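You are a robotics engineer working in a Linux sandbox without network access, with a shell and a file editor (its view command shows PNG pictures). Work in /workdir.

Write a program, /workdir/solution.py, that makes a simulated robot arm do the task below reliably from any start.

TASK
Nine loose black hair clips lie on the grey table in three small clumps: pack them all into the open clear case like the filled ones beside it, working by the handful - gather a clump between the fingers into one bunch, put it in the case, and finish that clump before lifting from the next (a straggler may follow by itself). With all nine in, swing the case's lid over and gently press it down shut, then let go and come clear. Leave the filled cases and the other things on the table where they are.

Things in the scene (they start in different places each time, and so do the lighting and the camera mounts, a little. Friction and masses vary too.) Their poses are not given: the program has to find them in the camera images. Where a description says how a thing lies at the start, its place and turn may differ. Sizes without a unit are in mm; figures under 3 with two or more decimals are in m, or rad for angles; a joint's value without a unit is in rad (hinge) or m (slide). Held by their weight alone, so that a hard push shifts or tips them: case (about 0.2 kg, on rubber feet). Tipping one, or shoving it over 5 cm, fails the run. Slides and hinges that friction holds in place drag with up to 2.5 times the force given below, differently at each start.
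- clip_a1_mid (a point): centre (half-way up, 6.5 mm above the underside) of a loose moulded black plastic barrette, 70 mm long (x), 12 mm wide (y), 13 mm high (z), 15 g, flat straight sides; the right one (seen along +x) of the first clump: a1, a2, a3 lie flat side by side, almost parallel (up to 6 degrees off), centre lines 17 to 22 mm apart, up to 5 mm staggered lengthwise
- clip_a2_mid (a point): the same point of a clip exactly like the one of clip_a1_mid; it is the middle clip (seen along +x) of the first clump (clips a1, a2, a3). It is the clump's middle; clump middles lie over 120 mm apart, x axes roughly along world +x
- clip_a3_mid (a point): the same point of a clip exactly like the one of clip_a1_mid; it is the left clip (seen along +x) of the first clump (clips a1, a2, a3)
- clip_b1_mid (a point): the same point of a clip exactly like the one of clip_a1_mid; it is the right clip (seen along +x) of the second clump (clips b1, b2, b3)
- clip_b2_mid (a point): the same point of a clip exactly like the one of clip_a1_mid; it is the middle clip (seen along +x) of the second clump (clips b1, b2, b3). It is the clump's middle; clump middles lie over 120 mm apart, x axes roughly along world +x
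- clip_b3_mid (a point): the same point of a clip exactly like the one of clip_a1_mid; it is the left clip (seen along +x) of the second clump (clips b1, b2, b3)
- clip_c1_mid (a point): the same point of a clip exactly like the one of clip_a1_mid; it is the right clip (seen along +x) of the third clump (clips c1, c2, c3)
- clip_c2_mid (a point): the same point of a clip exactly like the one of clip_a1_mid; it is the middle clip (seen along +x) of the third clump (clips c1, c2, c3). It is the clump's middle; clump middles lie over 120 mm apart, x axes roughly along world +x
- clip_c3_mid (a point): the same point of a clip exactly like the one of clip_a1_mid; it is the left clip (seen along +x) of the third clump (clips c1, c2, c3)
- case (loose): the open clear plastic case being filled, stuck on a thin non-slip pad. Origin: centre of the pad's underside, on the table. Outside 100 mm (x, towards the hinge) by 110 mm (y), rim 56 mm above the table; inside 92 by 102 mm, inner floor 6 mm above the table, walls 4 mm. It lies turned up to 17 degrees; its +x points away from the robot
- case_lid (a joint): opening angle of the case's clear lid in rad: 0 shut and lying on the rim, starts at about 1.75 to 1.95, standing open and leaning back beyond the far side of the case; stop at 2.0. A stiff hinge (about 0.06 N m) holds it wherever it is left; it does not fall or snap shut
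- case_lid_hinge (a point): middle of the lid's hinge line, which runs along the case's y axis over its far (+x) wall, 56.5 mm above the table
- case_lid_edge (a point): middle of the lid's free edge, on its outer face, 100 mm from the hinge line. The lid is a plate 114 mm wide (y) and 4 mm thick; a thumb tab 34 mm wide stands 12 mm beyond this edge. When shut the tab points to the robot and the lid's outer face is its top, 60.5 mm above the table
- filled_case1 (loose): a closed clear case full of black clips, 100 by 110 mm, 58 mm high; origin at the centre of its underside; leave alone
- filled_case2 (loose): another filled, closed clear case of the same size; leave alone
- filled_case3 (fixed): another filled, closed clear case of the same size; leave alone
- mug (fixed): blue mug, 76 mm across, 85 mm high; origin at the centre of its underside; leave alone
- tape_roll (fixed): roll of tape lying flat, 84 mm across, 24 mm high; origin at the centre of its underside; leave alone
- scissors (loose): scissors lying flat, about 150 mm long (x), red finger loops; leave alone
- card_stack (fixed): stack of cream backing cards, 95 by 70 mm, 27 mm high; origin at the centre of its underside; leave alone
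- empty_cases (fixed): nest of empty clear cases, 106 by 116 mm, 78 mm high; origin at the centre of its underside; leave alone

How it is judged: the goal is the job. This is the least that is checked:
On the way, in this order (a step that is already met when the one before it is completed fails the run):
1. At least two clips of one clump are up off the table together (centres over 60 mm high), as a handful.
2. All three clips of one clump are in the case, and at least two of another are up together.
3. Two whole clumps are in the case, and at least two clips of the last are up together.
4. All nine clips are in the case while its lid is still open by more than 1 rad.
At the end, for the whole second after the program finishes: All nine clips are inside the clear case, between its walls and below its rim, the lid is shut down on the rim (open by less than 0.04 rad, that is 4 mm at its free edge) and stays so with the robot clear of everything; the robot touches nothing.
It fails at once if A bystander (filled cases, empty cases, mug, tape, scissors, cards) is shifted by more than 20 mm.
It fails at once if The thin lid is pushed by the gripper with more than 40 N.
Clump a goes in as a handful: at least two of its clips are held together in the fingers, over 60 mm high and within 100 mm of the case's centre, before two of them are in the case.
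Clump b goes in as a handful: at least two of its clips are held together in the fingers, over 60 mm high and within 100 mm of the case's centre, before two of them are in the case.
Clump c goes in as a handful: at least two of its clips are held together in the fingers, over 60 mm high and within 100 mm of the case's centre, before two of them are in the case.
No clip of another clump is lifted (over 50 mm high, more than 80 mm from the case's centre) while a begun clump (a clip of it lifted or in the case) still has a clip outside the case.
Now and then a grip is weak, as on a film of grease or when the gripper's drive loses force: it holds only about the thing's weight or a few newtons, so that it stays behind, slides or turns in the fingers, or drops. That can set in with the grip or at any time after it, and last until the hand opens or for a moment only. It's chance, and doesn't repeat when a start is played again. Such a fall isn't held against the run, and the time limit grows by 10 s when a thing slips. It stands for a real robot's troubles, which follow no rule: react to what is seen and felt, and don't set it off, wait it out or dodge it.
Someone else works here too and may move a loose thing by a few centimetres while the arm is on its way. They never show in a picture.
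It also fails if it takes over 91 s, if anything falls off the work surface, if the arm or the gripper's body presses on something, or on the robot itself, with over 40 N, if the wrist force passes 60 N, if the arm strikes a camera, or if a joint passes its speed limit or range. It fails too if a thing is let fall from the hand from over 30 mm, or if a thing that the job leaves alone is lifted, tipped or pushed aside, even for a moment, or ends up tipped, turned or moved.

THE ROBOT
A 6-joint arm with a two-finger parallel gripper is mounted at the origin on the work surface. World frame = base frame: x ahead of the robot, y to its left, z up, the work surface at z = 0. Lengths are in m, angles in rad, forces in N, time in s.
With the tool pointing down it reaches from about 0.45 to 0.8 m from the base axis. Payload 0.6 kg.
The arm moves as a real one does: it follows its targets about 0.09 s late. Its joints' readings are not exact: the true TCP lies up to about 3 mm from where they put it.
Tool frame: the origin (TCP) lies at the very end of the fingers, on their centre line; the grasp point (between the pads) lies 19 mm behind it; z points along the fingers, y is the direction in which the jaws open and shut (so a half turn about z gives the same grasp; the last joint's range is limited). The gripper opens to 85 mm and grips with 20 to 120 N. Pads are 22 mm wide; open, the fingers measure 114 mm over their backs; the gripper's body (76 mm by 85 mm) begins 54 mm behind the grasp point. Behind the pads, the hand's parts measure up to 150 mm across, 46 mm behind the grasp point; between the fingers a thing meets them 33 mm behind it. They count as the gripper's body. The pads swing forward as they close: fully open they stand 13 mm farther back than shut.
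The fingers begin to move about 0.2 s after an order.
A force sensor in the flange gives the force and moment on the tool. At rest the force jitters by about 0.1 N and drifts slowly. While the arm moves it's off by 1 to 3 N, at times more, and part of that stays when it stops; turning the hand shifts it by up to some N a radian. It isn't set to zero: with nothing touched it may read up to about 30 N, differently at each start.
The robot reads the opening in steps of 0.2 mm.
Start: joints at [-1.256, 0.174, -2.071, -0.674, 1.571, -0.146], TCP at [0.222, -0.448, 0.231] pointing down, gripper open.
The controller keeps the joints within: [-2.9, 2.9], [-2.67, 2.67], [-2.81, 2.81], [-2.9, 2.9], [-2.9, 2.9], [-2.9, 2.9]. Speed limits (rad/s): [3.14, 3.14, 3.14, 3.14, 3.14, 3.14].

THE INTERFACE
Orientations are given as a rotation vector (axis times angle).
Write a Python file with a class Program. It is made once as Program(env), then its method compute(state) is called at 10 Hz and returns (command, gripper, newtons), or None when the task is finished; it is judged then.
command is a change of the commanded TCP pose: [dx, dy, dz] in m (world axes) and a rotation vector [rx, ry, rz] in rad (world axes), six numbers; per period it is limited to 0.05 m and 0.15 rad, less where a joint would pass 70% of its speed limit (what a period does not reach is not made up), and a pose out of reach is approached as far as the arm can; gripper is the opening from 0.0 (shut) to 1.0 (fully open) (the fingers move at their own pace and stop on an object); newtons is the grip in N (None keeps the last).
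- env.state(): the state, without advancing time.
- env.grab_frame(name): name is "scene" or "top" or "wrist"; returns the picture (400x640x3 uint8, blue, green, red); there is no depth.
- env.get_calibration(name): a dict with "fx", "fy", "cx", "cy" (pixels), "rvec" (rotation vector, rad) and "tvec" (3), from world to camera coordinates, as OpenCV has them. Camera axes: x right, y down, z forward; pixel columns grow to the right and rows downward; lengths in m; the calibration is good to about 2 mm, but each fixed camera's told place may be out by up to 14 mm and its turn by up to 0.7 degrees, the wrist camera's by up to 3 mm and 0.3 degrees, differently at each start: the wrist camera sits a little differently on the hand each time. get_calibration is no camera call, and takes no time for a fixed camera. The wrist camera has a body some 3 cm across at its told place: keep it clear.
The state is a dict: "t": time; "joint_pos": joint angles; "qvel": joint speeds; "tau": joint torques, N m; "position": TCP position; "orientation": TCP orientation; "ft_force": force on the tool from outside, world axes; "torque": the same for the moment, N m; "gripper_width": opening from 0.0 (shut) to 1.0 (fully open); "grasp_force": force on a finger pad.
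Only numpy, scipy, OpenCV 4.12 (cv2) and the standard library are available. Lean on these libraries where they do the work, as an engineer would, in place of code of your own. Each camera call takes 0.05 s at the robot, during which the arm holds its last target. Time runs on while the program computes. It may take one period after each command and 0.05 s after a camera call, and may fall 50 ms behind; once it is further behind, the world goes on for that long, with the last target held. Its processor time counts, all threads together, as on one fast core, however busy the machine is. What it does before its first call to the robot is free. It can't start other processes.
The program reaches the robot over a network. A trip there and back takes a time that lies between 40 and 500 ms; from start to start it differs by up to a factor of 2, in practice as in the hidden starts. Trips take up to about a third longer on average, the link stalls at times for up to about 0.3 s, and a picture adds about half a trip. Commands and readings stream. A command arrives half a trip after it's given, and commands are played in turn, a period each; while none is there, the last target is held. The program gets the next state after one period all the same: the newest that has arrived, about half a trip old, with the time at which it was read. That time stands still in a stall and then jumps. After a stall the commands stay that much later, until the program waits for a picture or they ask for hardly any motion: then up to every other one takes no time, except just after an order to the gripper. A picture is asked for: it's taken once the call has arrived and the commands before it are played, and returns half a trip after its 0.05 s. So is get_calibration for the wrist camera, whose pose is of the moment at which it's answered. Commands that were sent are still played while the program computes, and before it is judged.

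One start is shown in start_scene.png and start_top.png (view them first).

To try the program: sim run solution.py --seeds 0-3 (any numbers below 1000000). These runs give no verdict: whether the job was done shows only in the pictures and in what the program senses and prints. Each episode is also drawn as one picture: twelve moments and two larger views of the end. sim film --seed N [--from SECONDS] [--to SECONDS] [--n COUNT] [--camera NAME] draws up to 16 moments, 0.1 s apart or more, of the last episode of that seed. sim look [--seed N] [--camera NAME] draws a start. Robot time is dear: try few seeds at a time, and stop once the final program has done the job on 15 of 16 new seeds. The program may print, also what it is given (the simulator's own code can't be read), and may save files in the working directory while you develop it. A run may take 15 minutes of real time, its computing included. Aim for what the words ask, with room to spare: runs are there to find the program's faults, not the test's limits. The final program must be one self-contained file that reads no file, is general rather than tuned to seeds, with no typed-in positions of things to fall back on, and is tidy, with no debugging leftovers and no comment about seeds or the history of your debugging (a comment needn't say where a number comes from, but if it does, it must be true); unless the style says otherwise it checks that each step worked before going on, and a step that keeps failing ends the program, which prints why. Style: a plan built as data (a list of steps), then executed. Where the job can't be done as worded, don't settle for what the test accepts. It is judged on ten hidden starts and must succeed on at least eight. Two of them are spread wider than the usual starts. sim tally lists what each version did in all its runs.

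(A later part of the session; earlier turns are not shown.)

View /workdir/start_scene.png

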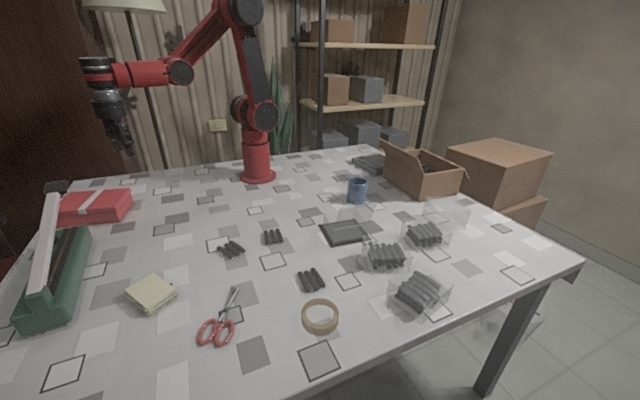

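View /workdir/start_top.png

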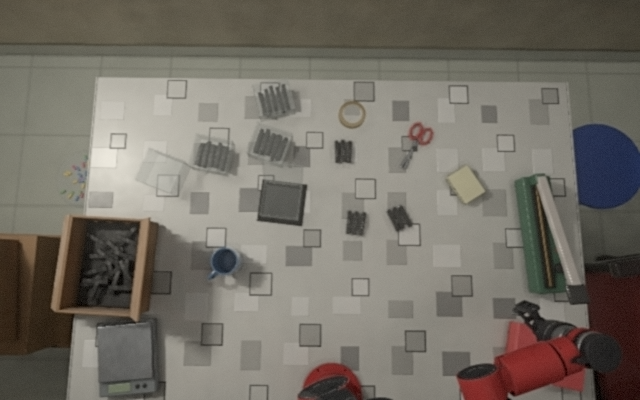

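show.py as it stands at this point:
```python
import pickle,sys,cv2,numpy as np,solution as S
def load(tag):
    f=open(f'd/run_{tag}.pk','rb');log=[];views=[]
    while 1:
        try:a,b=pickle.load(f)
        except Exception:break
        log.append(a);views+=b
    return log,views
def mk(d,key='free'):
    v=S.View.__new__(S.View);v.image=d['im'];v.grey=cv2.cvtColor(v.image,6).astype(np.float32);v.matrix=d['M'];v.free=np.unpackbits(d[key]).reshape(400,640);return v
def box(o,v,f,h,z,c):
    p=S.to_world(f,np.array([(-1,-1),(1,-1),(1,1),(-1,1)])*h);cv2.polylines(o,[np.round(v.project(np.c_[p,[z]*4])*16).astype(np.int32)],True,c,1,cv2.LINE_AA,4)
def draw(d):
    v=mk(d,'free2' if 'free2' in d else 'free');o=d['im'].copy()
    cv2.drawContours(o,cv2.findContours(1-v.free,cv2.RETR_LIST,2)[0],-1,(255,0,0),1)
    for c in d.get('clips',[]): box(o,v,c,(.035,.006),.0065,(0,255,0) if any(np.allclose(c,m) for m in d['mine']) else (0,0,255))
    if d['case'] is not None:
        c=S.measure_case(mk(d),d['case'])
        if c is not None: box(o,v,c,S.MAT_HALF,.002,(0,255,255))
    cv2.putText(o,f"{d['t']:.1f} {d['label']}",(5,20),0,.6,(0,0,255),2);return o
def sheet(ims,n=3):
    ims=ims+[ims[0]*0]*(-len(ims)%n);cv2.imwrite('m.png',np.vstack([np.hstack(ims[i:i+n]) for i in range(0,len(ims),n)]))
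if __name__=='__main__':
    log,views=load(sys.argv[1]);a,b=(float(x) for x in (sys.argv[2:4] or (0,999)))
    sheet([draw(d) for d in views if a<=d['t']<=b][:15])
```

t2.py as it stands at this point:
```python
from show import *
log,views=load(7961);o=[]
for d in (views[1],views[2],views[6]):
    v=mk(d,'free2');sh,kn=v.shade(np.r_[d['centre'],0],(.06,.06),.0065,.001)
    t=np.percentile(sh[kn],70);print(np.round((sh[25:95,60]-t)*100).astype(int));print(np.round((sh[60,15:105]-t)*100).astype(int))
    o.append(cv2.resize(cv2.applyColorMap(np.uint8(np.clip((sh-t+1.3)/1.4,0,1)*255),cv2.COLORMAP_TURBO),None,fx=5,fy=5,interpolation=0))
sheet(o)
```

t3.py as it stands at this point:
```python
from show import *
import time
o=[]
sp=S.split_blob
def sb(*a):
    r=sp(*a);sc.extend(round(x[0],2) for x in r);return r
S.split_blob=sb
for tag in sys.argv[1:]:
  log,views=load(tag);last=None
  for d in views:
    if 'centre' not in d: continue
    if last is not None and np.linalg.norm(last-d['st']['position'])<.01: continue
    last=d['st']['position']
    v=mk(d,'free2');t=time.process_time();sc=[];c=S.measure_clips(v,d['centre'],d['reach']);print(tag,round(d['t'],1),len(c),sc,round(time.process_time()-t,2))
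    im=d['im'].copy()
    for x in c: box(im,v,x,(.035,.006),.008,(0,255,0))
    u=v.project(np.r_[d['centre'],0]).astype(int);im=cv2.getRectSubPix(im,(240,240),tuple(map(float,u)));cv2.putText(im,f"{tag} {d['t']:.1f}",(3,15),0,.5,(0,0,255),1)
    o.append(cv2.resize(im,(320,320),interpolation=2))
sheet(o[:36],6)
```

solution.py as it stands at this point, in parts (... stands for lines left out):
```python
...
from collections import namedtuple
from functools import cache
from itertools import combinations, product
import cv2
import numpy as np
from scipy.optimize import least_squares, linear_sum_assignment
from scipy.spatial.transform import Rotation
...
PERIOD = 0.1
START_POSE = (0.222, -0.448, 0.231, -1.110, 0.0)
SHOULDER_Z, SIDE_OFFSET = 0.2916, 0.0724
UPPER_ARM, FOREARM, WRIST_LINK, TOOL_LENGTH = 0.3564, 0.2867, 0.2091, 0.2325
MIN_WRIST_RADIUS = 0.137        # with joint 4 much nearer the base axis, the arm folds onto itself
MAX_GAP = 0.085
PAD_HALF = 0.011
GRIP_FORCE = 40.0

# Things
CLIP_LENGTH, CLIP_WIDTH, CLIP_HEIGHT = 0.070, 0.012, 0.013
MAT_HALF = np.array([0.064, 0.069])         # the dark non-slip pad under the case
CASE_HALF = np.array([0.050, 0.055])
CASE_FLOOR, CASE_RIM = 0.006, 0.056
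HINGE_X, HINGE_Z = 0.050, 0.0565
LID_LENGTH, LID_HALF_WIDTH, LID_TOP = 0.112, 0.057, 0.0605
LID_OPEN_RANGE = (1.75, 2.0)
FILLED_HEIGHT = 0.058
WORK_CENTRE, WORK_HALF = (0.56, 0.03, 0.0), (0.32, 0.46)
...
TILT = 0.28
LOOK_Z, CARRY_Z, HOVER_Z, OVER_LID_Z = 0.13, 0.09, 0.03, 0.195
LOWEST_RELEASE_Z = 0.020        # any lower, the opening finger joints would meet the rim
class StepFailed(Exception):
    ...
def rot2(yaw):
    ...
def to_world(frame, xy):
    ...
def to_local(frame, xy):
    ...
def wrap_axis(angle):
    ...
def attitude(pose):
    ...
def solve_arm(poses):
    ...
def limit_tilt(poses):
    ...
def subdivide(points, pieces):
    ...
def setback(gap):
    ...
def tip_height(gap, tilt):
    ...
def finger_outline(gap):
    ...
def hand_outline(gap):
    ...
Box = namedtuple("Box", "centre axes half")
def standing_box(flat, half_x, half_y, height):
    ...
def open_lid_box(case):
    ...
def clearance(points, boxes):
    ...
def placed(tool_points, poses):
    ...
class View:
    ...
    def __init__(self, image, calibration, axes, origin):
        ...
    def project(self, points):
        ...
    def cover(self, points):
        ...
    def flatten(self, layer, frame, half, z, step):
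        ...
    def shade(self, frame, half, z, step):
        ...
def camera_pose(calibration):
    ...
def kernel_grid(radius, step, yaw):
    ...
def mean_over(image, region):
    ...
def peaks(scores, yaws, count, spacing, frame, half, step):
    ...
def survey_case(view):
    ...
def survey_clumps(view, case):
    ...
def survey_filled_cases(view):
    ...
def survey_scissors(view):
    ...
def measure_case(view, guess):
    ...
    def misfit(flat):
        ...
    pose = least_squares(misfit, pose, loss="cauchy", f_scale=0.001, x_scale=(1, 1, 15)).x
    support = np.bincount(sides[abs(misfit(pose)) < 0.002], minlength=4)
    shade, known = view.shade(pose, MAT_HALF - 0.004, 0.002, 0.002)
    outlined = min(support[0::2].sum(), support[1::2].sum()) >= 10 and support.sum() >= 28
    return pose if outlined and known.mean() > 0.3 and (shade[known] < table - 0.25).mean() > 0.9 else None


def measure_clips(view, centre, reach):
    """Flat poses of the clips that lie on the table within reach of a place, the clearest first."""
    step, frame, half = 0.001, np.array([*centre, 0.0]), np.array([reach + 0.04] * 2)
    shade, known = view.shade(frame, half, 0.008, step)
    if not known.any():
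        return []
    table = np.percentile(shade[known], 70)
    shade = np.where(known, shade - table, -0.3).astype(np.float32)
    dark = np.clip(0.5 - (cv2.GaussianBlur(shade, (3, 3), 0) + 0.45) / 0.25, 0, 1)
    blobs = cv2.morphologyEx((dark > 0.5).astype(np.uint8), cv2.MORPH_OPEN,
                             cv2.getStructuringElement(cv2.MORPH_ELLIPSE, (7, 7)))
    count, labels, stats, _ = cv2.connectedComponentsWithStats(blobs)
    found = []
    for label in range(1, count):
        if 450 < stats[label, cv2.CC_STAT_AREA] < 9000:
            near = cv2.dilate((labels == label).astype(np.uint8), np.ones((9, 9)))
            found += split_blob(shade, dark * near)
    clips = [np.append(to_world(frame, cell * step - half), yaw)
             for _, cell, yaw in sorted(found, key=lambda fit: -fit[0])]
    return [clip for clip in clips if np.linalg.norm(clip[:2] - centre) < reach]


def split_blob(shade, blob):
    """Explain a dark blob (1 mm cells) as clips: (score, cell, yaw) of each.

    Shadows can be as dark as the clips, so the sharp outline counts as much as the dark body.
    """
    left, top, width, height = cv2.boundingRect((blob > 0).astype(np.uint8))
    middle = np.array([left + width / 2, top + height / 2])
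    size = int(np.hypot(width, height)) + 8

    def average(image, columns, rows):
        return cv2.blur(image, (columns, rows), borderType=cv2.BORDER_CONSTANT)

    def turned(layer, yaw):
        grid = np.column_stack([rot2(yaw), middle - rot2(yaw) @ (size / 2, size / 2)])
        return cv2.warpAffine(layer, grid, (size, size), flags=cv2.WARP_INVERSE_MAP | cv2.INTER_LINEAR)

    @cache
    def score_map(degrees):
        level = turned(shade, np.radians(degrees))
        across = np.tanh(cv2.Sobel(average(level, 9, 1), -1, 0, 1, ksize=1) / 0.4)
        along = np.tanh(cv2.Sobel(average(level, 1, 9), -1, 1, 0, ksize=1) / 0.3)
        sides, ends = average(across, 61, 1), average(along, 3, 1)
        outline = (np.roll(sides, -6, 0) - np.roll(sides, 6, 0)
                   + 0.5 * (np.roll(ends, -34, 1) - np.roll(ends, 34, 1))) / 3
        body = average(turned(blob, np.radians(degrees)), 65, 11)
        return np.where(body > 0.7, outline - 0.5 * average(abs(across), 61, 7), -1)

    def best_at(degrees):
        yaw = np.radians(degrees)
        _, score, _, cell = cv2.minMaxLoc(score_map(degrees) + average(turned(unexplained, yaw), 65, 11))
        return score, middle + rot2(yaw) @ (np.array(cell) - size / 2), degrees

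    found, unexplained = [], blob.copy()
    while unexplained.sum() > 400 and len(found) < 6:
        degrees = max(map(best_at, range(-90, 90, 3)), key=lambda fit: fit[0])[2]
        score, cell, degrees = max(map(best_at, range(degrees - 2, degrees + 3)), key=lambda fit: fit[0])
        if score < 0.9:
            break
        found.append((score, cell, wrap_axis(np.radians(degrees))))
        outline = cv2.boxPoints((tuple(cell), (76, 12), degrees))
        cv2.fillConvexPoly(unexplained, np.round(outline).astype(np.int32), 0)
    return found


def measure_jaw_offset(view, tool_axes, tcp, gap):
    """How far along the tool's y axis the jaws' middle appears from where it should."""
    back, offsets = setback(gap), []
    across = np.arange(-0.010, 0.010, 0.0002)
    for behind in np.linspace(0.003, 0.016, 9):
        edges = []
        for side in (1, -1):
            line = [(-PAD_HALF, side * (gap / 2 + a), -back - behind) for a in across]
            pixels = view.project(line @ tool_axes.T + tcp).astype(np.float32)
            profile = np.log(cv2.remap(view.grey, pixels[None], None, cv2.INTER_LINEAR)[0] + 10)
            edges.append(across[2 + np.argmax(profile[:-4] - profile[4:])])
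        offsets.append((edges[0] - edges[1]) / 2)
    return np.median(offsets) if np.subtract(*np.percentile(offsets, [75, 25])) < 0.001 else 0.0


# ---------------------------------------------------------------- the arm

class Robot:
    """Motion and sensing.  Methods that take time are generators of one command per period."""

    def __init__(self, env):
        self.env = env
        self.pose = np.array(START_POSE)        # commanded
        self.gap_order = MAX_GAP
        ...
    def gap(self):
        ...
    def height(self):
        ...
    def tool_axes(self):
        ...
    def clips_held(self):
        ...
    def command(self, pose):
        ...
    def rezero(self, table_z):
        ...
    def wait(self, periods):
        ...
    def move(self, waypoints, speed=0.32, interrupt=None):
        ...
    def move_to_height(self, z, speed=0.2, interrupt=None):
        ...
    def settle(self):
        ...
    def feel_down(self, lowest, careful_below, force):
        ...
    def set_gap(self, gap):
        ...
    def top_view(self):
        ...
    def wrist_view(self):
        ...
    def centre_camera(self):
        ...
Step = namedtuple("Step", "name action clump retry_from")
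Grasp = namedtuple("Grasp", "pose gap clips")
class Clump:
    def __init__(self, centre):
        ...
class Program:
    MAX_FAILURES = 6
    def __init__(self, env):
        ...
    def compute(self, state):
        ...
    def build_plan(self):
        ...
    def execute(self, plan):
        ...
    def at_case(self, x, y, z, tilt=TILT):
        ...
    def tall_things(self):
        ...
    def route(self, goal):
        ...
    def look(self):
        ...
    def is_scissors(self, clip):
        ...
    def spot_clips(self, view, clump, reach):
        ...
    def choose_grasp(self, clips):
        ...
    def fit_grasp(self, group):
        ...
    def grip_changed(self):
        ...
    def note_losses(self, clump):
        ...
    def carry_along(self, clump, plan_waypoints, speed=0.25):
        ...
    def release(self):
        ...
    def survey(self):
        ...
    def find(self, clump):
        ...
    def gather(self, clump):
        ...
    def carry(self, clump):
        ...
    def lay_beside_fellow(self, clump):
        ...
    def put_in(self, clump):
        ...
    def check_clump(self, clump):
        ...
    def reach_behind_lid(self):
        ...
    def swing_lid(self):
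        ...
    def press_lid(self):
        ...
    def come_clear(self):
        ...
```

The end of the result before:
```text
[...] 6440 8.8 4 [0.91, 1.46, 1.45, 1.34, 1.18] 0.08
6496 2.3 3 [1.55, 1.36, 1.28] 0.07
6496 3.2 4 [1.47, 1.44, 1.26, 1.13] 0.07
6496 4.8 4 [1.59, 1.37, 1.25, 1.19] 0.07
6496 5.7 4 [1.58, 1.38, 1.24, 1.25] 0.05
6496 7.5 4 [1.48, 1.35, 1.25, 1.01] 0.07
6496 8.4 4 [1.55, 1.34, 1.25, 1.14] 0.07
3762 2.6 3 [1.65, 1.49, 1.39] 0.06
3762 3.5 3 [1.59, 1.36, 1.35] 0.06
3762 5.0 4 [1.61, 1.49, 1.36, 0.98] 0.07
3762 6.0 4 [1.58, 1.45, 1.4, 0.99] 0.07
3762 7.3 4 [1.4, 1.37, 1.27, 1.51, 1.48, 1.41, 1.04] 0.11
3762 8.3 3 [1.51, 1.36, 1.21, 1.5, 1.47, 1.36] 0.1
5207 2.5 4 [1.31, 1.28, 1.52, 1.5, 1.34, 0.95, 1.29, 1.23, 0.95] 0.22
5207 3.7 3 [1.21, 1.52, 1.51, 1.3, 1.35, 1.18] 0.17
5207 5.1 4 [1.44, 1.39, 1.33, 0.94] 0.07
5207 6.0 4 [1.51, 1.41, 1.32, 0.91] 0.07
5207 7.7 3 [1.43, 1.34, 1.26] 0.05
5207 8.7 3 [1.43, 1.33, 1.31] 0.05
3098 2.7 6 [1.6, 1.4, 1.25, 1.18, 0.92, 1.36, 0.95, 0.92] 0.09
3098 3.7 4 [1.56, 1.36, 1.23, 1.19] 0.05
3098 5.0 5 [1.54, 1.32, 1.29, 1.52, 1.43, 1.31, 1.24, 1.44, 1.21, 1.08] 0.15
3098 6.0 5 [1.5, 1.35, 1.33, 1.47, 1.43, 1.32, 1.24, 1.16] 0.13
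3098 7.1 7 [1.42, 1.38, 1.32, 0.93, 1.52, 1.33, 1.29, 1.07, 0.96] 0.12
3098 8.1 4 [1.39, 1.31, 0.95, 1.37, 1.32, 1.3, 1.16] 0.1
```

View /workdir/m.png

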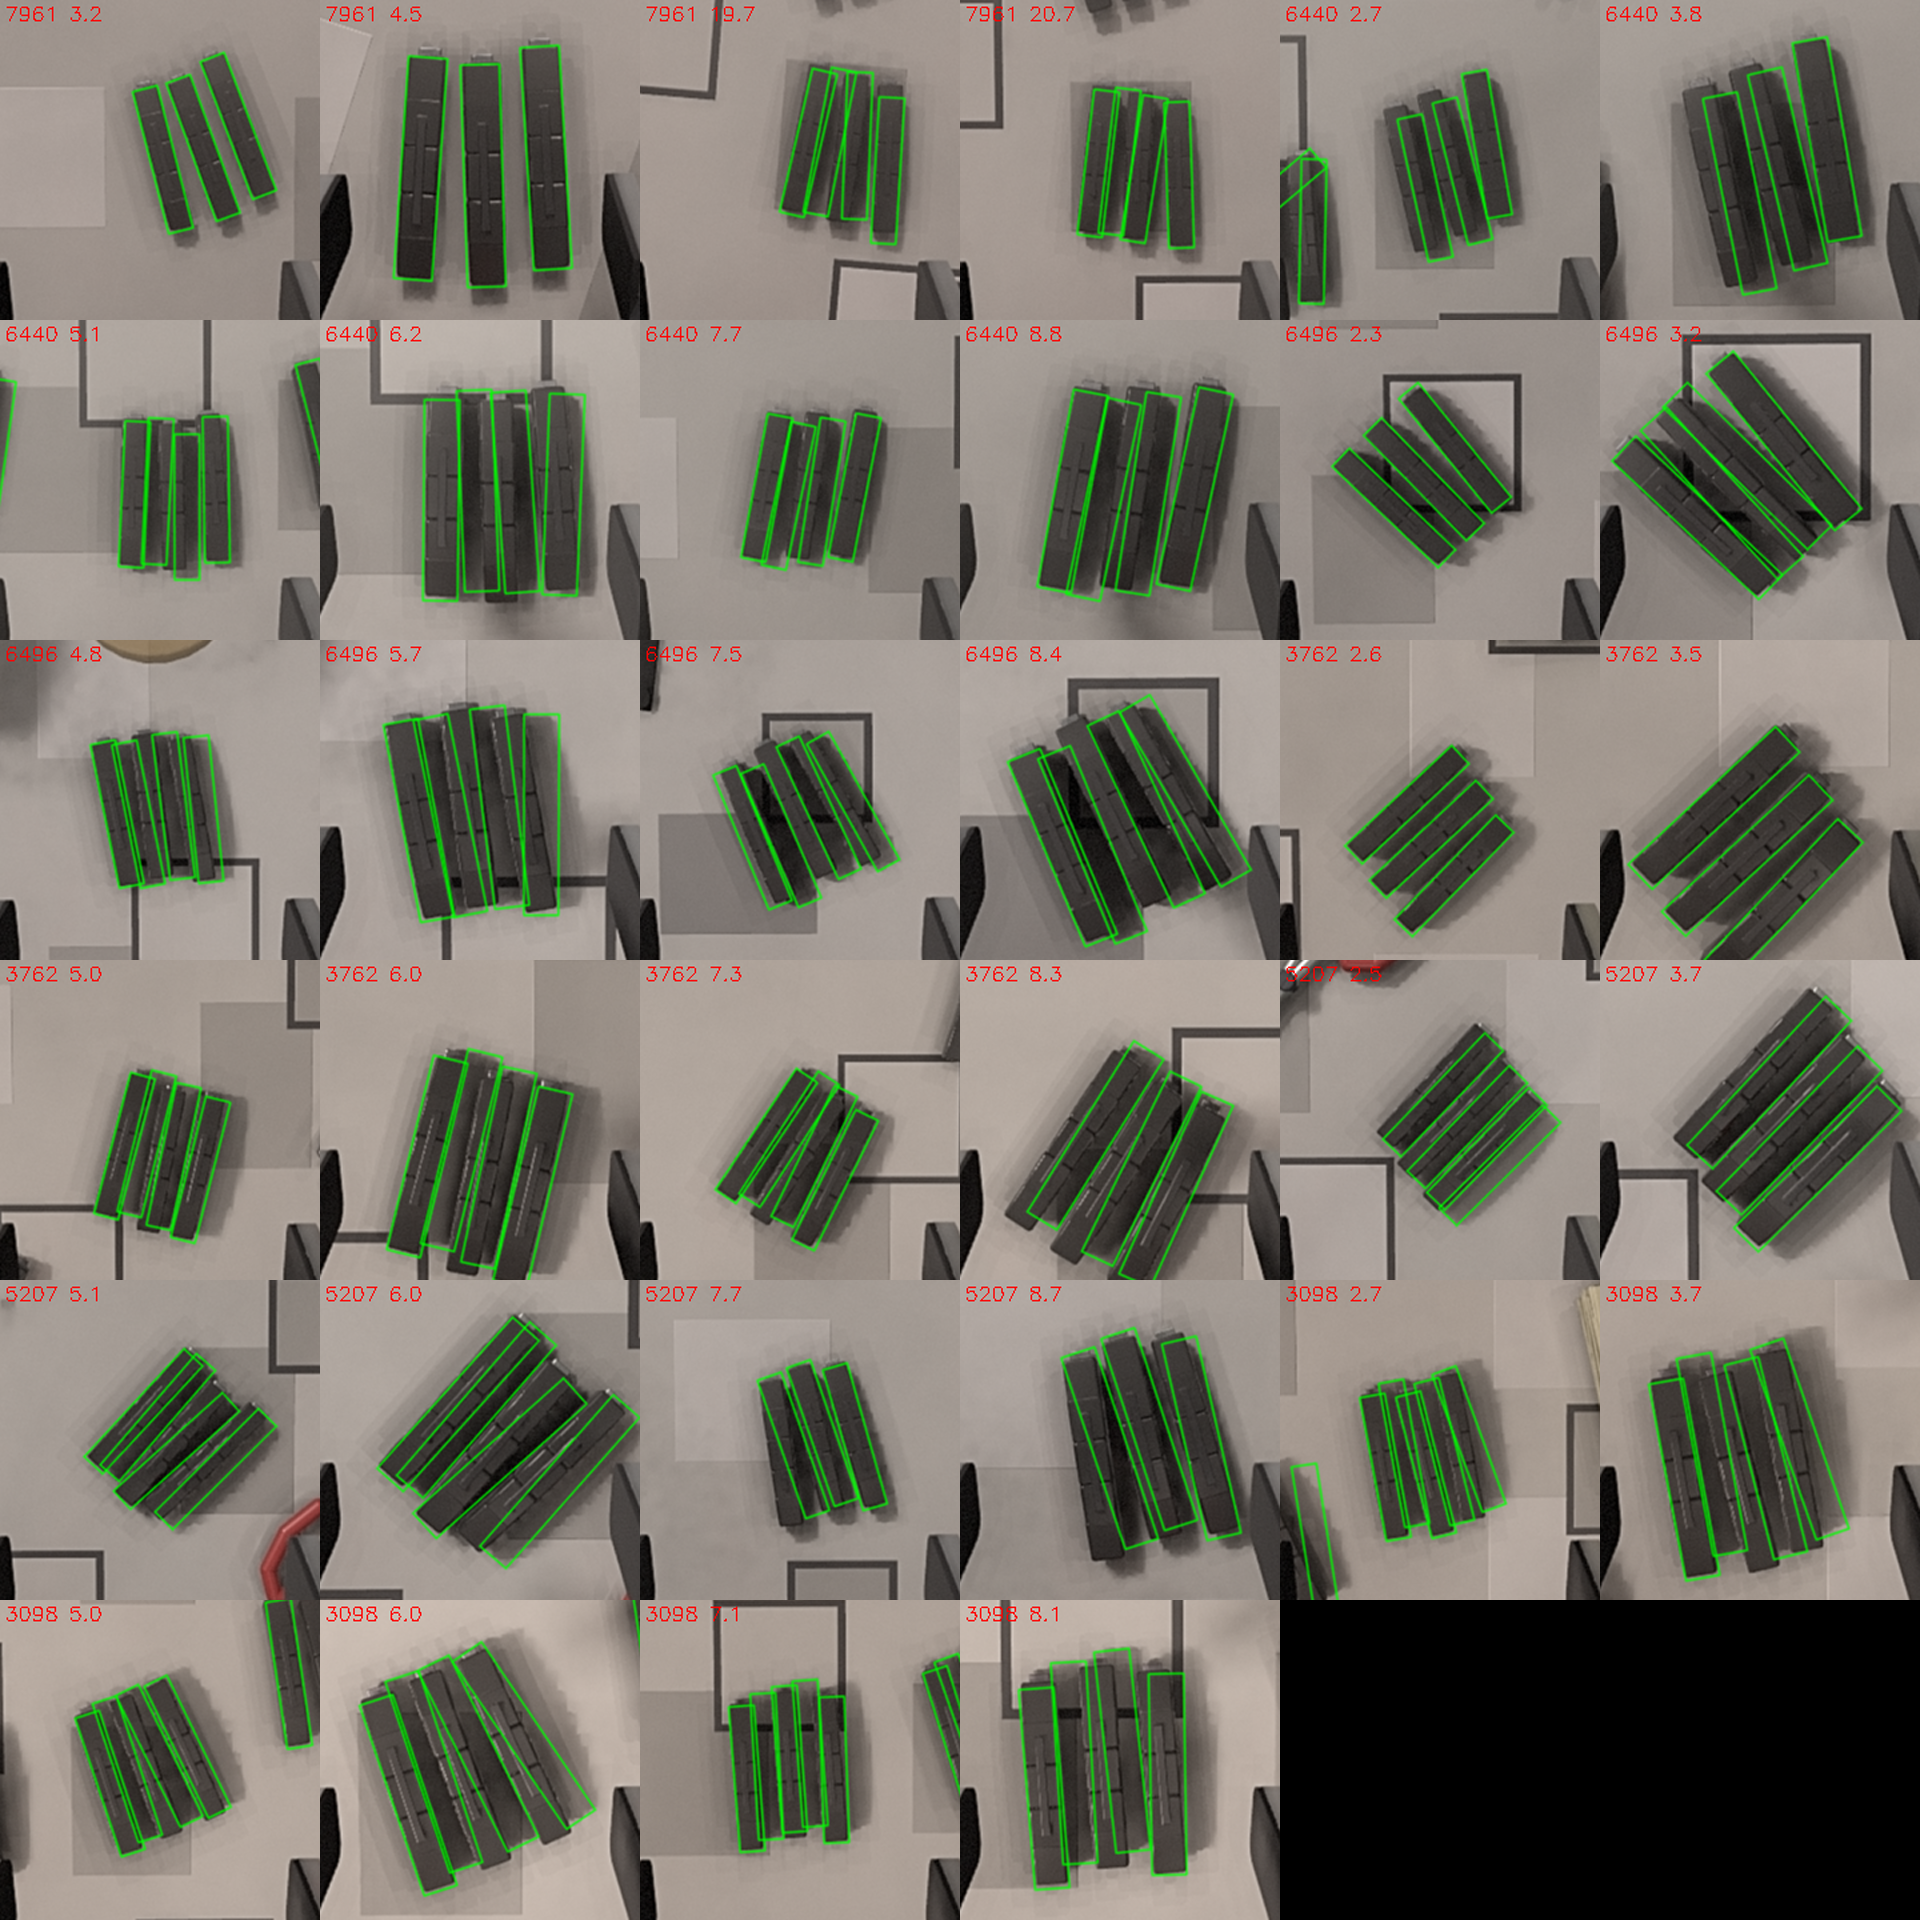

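```bash
cd /workdir; cat > t2.py <<'E'
from show import *
o=[]
for tag,i in ((6440,2),(6440,4),(6496,2),(6496,4),(6496,6),(3762,6),(5207,4),(5207,6),(3098,2),(3098,4),(3098,6),(3098,5)):
    d=load(tag)[1][i];v=mk(d,'free2');im=v.flatten(d['im'],np.r_[d['centre'],-np.pi/2],(.06,.06),.008,.00025)
    o.append(np.uint8(np.clip(im*2.2,0,255)))
sheet(o,4)
E
python3 t2.py
```

View /workdir/m.png

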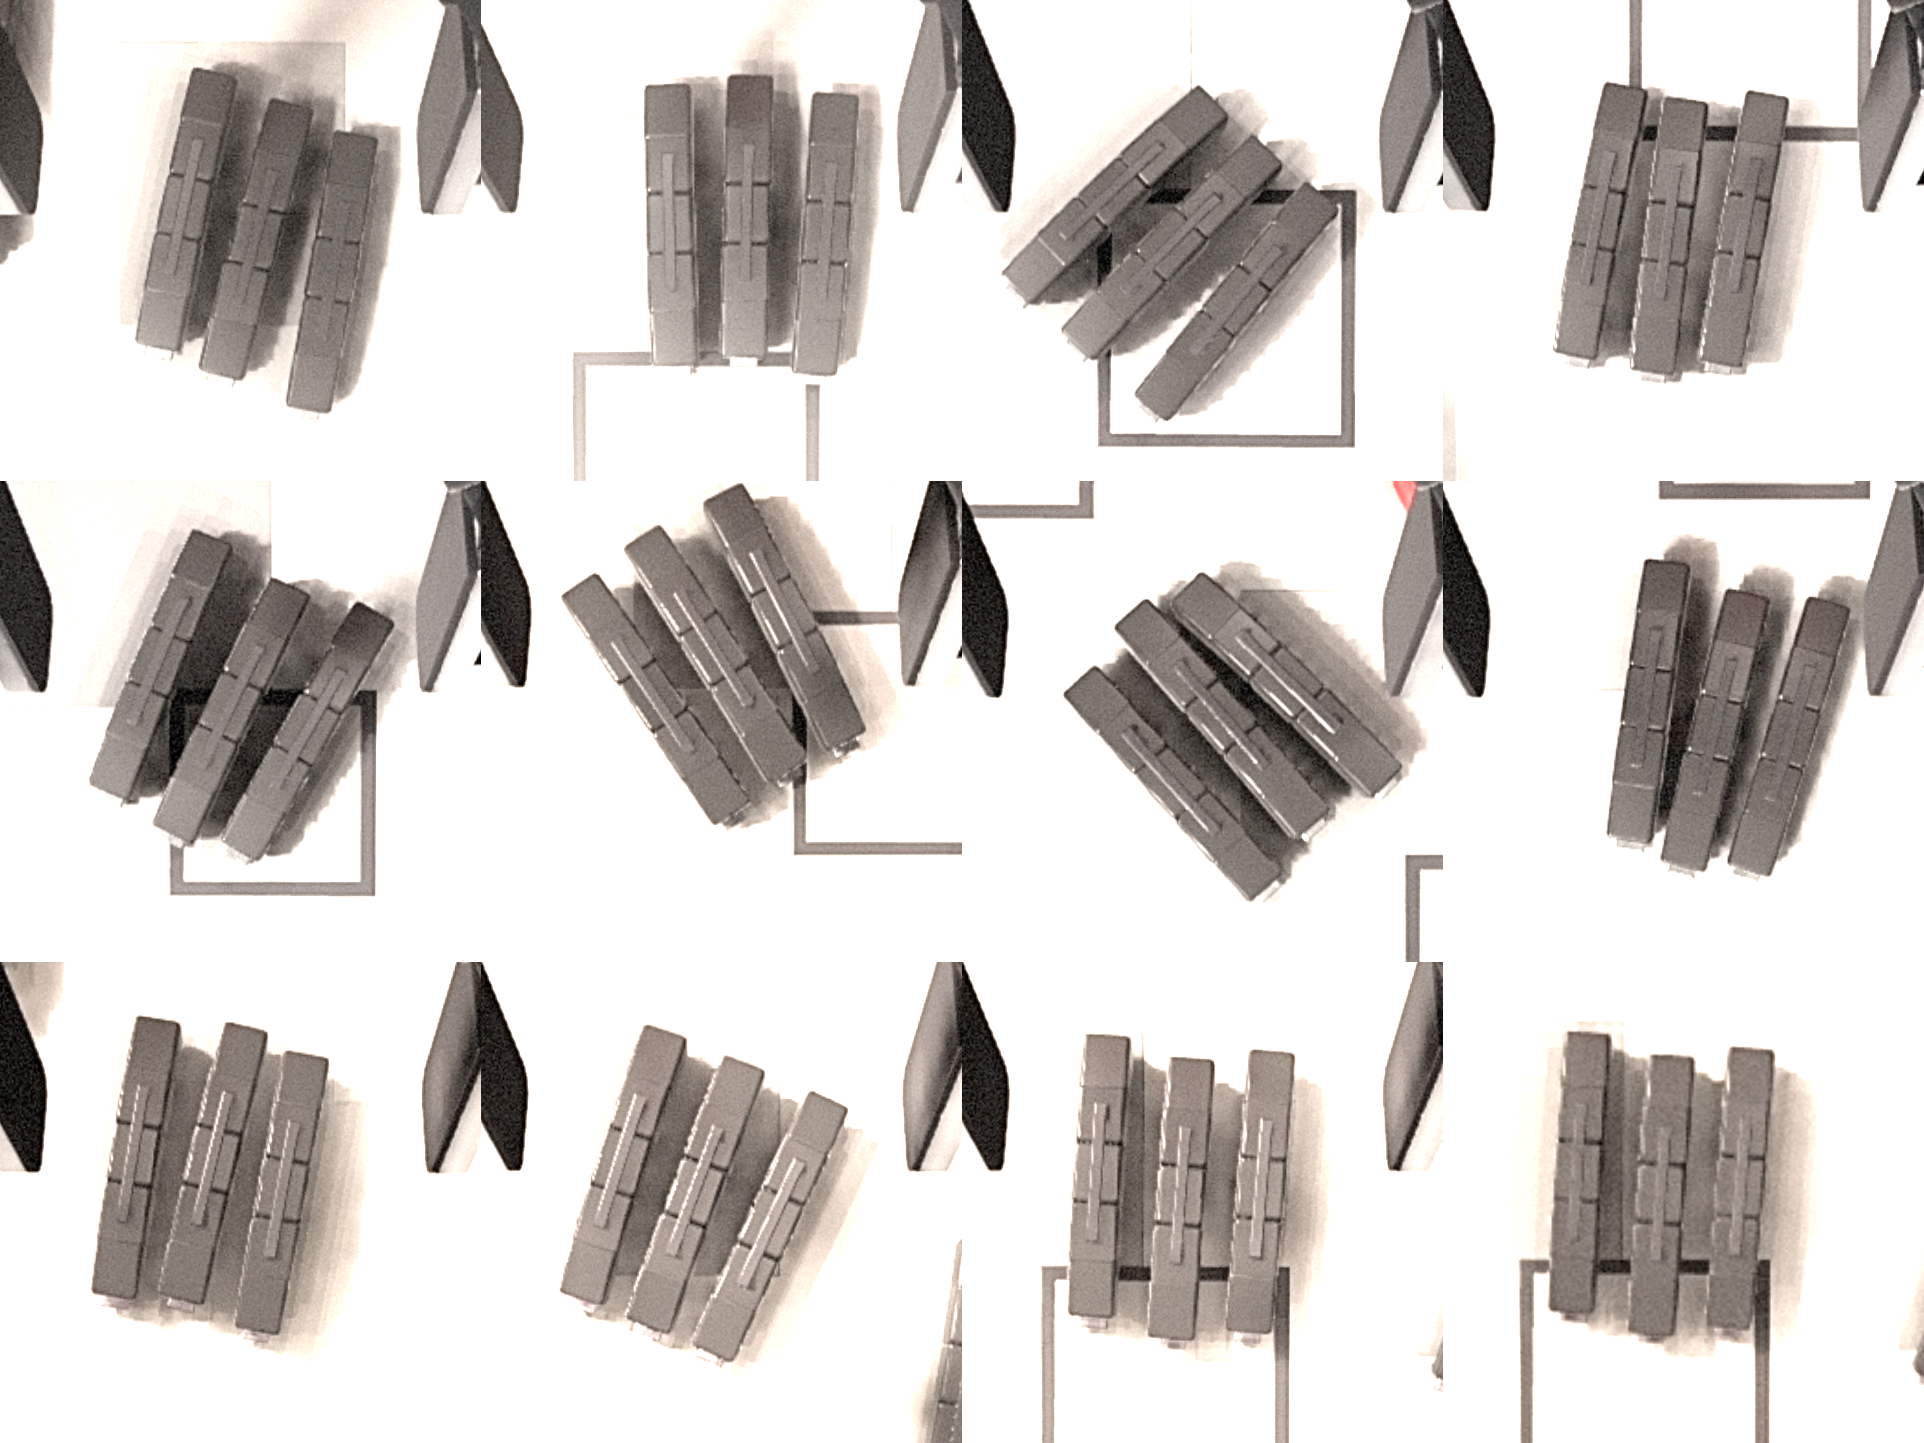

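```bash
cd /workdir; python3 - <<'E'
s=open('solution.py').read()
a=s.index('def measure_clips');b=s.index('def measure_jaw_offset')
s=s[:a]+'''def measure_clips(view, centre, reach):
    """Flat poses of the clips that lie on the table within reach of a place, the clearest first."""
    frame, half = np.array([*centre, 0.0]), np.array([reach + 0.04] * 2)
    fine, known = view.shade(frame, half, CLIP_SEEN_Z, 0.0005)
    if not known.any():
        return []
    fine -= np.percentile(fine[::4, ::4][known[::4, ::4]], 70)
    shade = cv2.pyrDown(fine)
    dark = np.clip(0.5 - (shade + 0.45) / 0.25, 0, 1) * known[::2, ::2]
    blobs = cv2.morphologyEx((dark > 0.5).astype(np.uint8), cv2.MORPH_OPEN,
                             cv2.getStructuringElement(cv2.MORPH_ELLIPSE, (7, 7)))
    count, labels, stats, _ = cv2.connectedComponentsWithStats(blobs)
    found = []
    for label in range(1, count):
        left, top, width, height, area = stats[label]
        corner = np.maximum([left - 6, top - 6], 0)
        rows, cols = slice(corner[1], top + height + 6), slice(corner[0], left + width + 6)
        if 450 < area < 9000 and np.hypot(width, height) > 60:
            blob = dark[rows, cols] * cv2.dilate((labels[rows, cols] == label).astype(np.uint8), np.ones((7, 7)))
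            detail = fine[2 * rows.start:2 * rows.stop, 2 * cols.start:2 * cols.stop]
            for score, cell, yaw in split_blob(detail, blob):
                found.append((score, np.append(to_world(frame, (cell + corner) * 0.001 - half), yaw)))
    return [clip for _, clip in sorted(found, key=lambda fit: -fit[0]) if np.linalg.norm(clip[:2] - centre) < reach]


def split_blob(detail, blob):
    """Explain a dark blob (1 mm cells; detail is its shade in 0.5 mm cells) as clips: (score, cell, yaw).

    Shadows can be as dark as the clips; a clip is told by its crisp outline and its even top.
    """
    middle, size = np.array(blob.shape[::-1]) / 2, int(np.hypot(*blob.shape))
    shade = cv2.pyrDown(detail)
    smooth = cv2.GaussianBlur(detail, (0, 0), 0.7)
    dxx, dxy, dyy = (cv2.Sobel(smooth, -1, *order, scale=0.25) for order in ((2, 0), (1, 1), (0, 2)))

    def average(image, columns, rows):
        return cv2.blur(image, (columns, rows), borderType=cv2.BORDER_CONSTANT)

    def turned(layer, degrees):
        turn = rot2(np.radians(degrees))
        grid = np.column_stack([turn, middle - turn @ (size / 2, size / 2)])
        return cv2.warpAffine(layer, grid, (size, size), flags=cv2.WARP_INVERSE_MAP | cv2.INTER_LINEAR)

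    @cache
    def crispness(degrees):
        """Strength of fine lines that run in a direction."""
        c, s = float(np.cos(np.radians(degrees))), float(np.sin(np.radians(degrees)))
        across, along = s * s * dxx - 2 * s * c * dxy + c * c * dyy, c * c * dxx + 2 * s * c * dxy + s * s * dyy
        return cv2.pyrDown(np.tanh(np.maximum(abs(across) - abs(along), 0) / 0.08))

    @cache
    def score_map(degrees):
        body = average(turned(blob, degrees), 65, 9)
        if body.max() < 0.8:
            return None
        direction = 15 * round(degrees / 15)
        lines = average(turned(crispness(direction % 180), degrees), 63, 1)
        ends = average(turned(crispness((direction + 90) % 180), degrees), 3, 9)
        lines = average(lines, 1, 2)
        sides = np.sqrt(np.maximum(np.roll(lines, -6, 0) * np.roll(lines, 5, 0), 0))
        ends = np.sqrt(np.maximum(np.roll(ends, -34, 1) * np.roll(ends, 34, 1), 0))
        level = turned(shade, degrees)
        uneven = np.sqrt(np.maximum(average(average(level ** 2, 1, 9) - average(level, 1, 9) ** 2, 63, 1), 0))
        return np.where(body > 0.8, sides + 0.7 * ends - 2 * uneven, -1)

    def best_at(degrees):
        if score_map(degrees) is None:
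            return -1, middle, degrees
        fresh = average(turned(unexplained, degrees), 65, 9)
        _, score, _, cell = cv2.minMaxLoc(np.where(fresh > 0.55, score_map(degrees) + 0.6 * (fresh - 1), -1))
        return score, middle + rot2(np.radians(degrees)) @ (np.array(cell) - size / 2), degrees

    found, unexplained = [], blob.copy()
    while unexplained.sum() > 400 and len(found) < 6:
        degrees = max(map(best_at, range(-90, 90, 2)), key=lambda fit: fit[0])[2]
        score, cell, degrees = max(map(best_at, range(degrees - 1, degrees + 2)), key=lambda fit: fit[0])
        if score < 0.0:
            break
        found.append((score, cell, wrap_axis(np.radians(degrees))))
        outline = cv2.boxPoints((tuple(cell), (74, 12), degrees))
        cv2.fillConvexPoly(unexplained, np.round(outline).astype(np.int32), 0)
    return found


'''+s[b:]
s=s.replace("MAT_HALF = np","CLIP_SEEN_Z = 0.009                         # mean height of a clip's arched top\nMAT_HALF = np",1)
open('solution.py','w').write(s)
E
python3 t3.py 7961 6440 6496 3762 5207 3098
```

View /workdir/m.png

```text
7961 3.2 3 [0.72, 0.78, 0.8] 0.04
7961 4.5 3 [0.89, 0.96, 0.93] 0.04
7961 19.7 3 [0.56, 0.51, 0.49, 0.34] 0.12
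7961 20.7 3 [0.63, 0.56, 0.56, 0.55, 0.44] 0.12
6440 2.7 5 [0.61, 0.58, 0.51, 0.47, 0.02] 0.17
6440 3.8 3 [0.72, 0.7, 0.56] 0.11
6440 5.1 6 [0.7, 0.6, 0.46, 0.64, 0.57, 0.56, 0.12, 0.54, 0.45, 0.15, 0.08, 0.07] 0.28
6440 6.2 6 [0.65, 0.49, 0.49, 0.77, 0.75, 0.63, 0.05, 0.04, 0.54, 0.46, 0.2] 0.27
6440 7.7 5 [0.62, 0.62, 0.72, 0.63, 0.57, 0.13, 0.08] 0.15
6440 8.8 5 [0.8, 0.75, 0.65, 0.15, 0.01] 0.14
6496 2.3 3 [0.77, 0.71, 0.61] 0.12
6496 3.2 3 [0.8, 0.74, 0.63] 0.12
6496 4.8 3 [0.83, 0.77, 0.74] 0.1
6496 5.7 4 [0.93, 0.93, 0.9, 0.08] 0.1
6496 7.5 4 [0.78, 0.74, 0.6, 0.03] 0.13
6496 8.4 4 [0.87, 0.78, 0.74, 0.1] 0.13
3762 2.6 5 [0.79, 0.75, 0.68, 0.04, 0.01] 0.15
3762 3.5 5 [0.9, 0.85, 0.8, 0.09, 0.06] 0.13
3762 5.0 5 [0.7, 0.67, 0.62, 0.12, 0.03] 0.13
3762 6.0 5 [0.81, 0.76, 0.66, 0.14, 0.09] 0.12
3762 7.3 3 [0.8, 0.76, 0.55, 0.63, 0.62, 0.57] 0.2
3762 8.3 5 [0.92, 0.7, 0.17, 0.7, 0.61, 0.59, 0.01, 0.01] 0.22
5207 2.5 5 [0.35, 0.71, 0.7, 0.68, 0.08, 0.04, 0.07] 0.27
5207 3.7 4 [0.77, 0.77, 0.75, 0.03, 0.1] 0.21
5207 5.1 5 [0.69, 0.68, 0.52, 0.19, 0.09] 0.13
5207 6.0 5 [0.73, 0.68, 0.65, 0.08, 0.02] 0.15
5207 7.7 3 [0.79, 0.66, 0.63] 0.1
5207 8.7 3 [0.9, 0.76, 0.74] 0.09
3098 2.7 5 [0.8, 0.75, 0.69, 0.16, 0.08, 0.14] 0.16
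3098 3.7 5 [0.82, 0.8, 0.79, 0.19, 0.13] 0.12
3098 5.0 7 [0.72, 0.64, 0.62, 0.13, 0.75, 0.74, 0.7, 0.26, 0.25, 0.59, 0.06, 0.04] 0.3
3098 6.0 7 [0.81, 0.72, 0.72, 0.12, 0.81, 0.77, 0.73, 0.35, 0.3, 0.08] 0.24
3098 7.1 7 [0.68, 0.58, 0.55, 0.18, 0.15, 0.75, 0.72, 0.69, 0.25, 0.08] 0.23
3098 8.1 6 [0.63, 0.57, 0.3, 0.05, 0.79, 0.76, 0.72, 0.37, 0.1] 0.21
```

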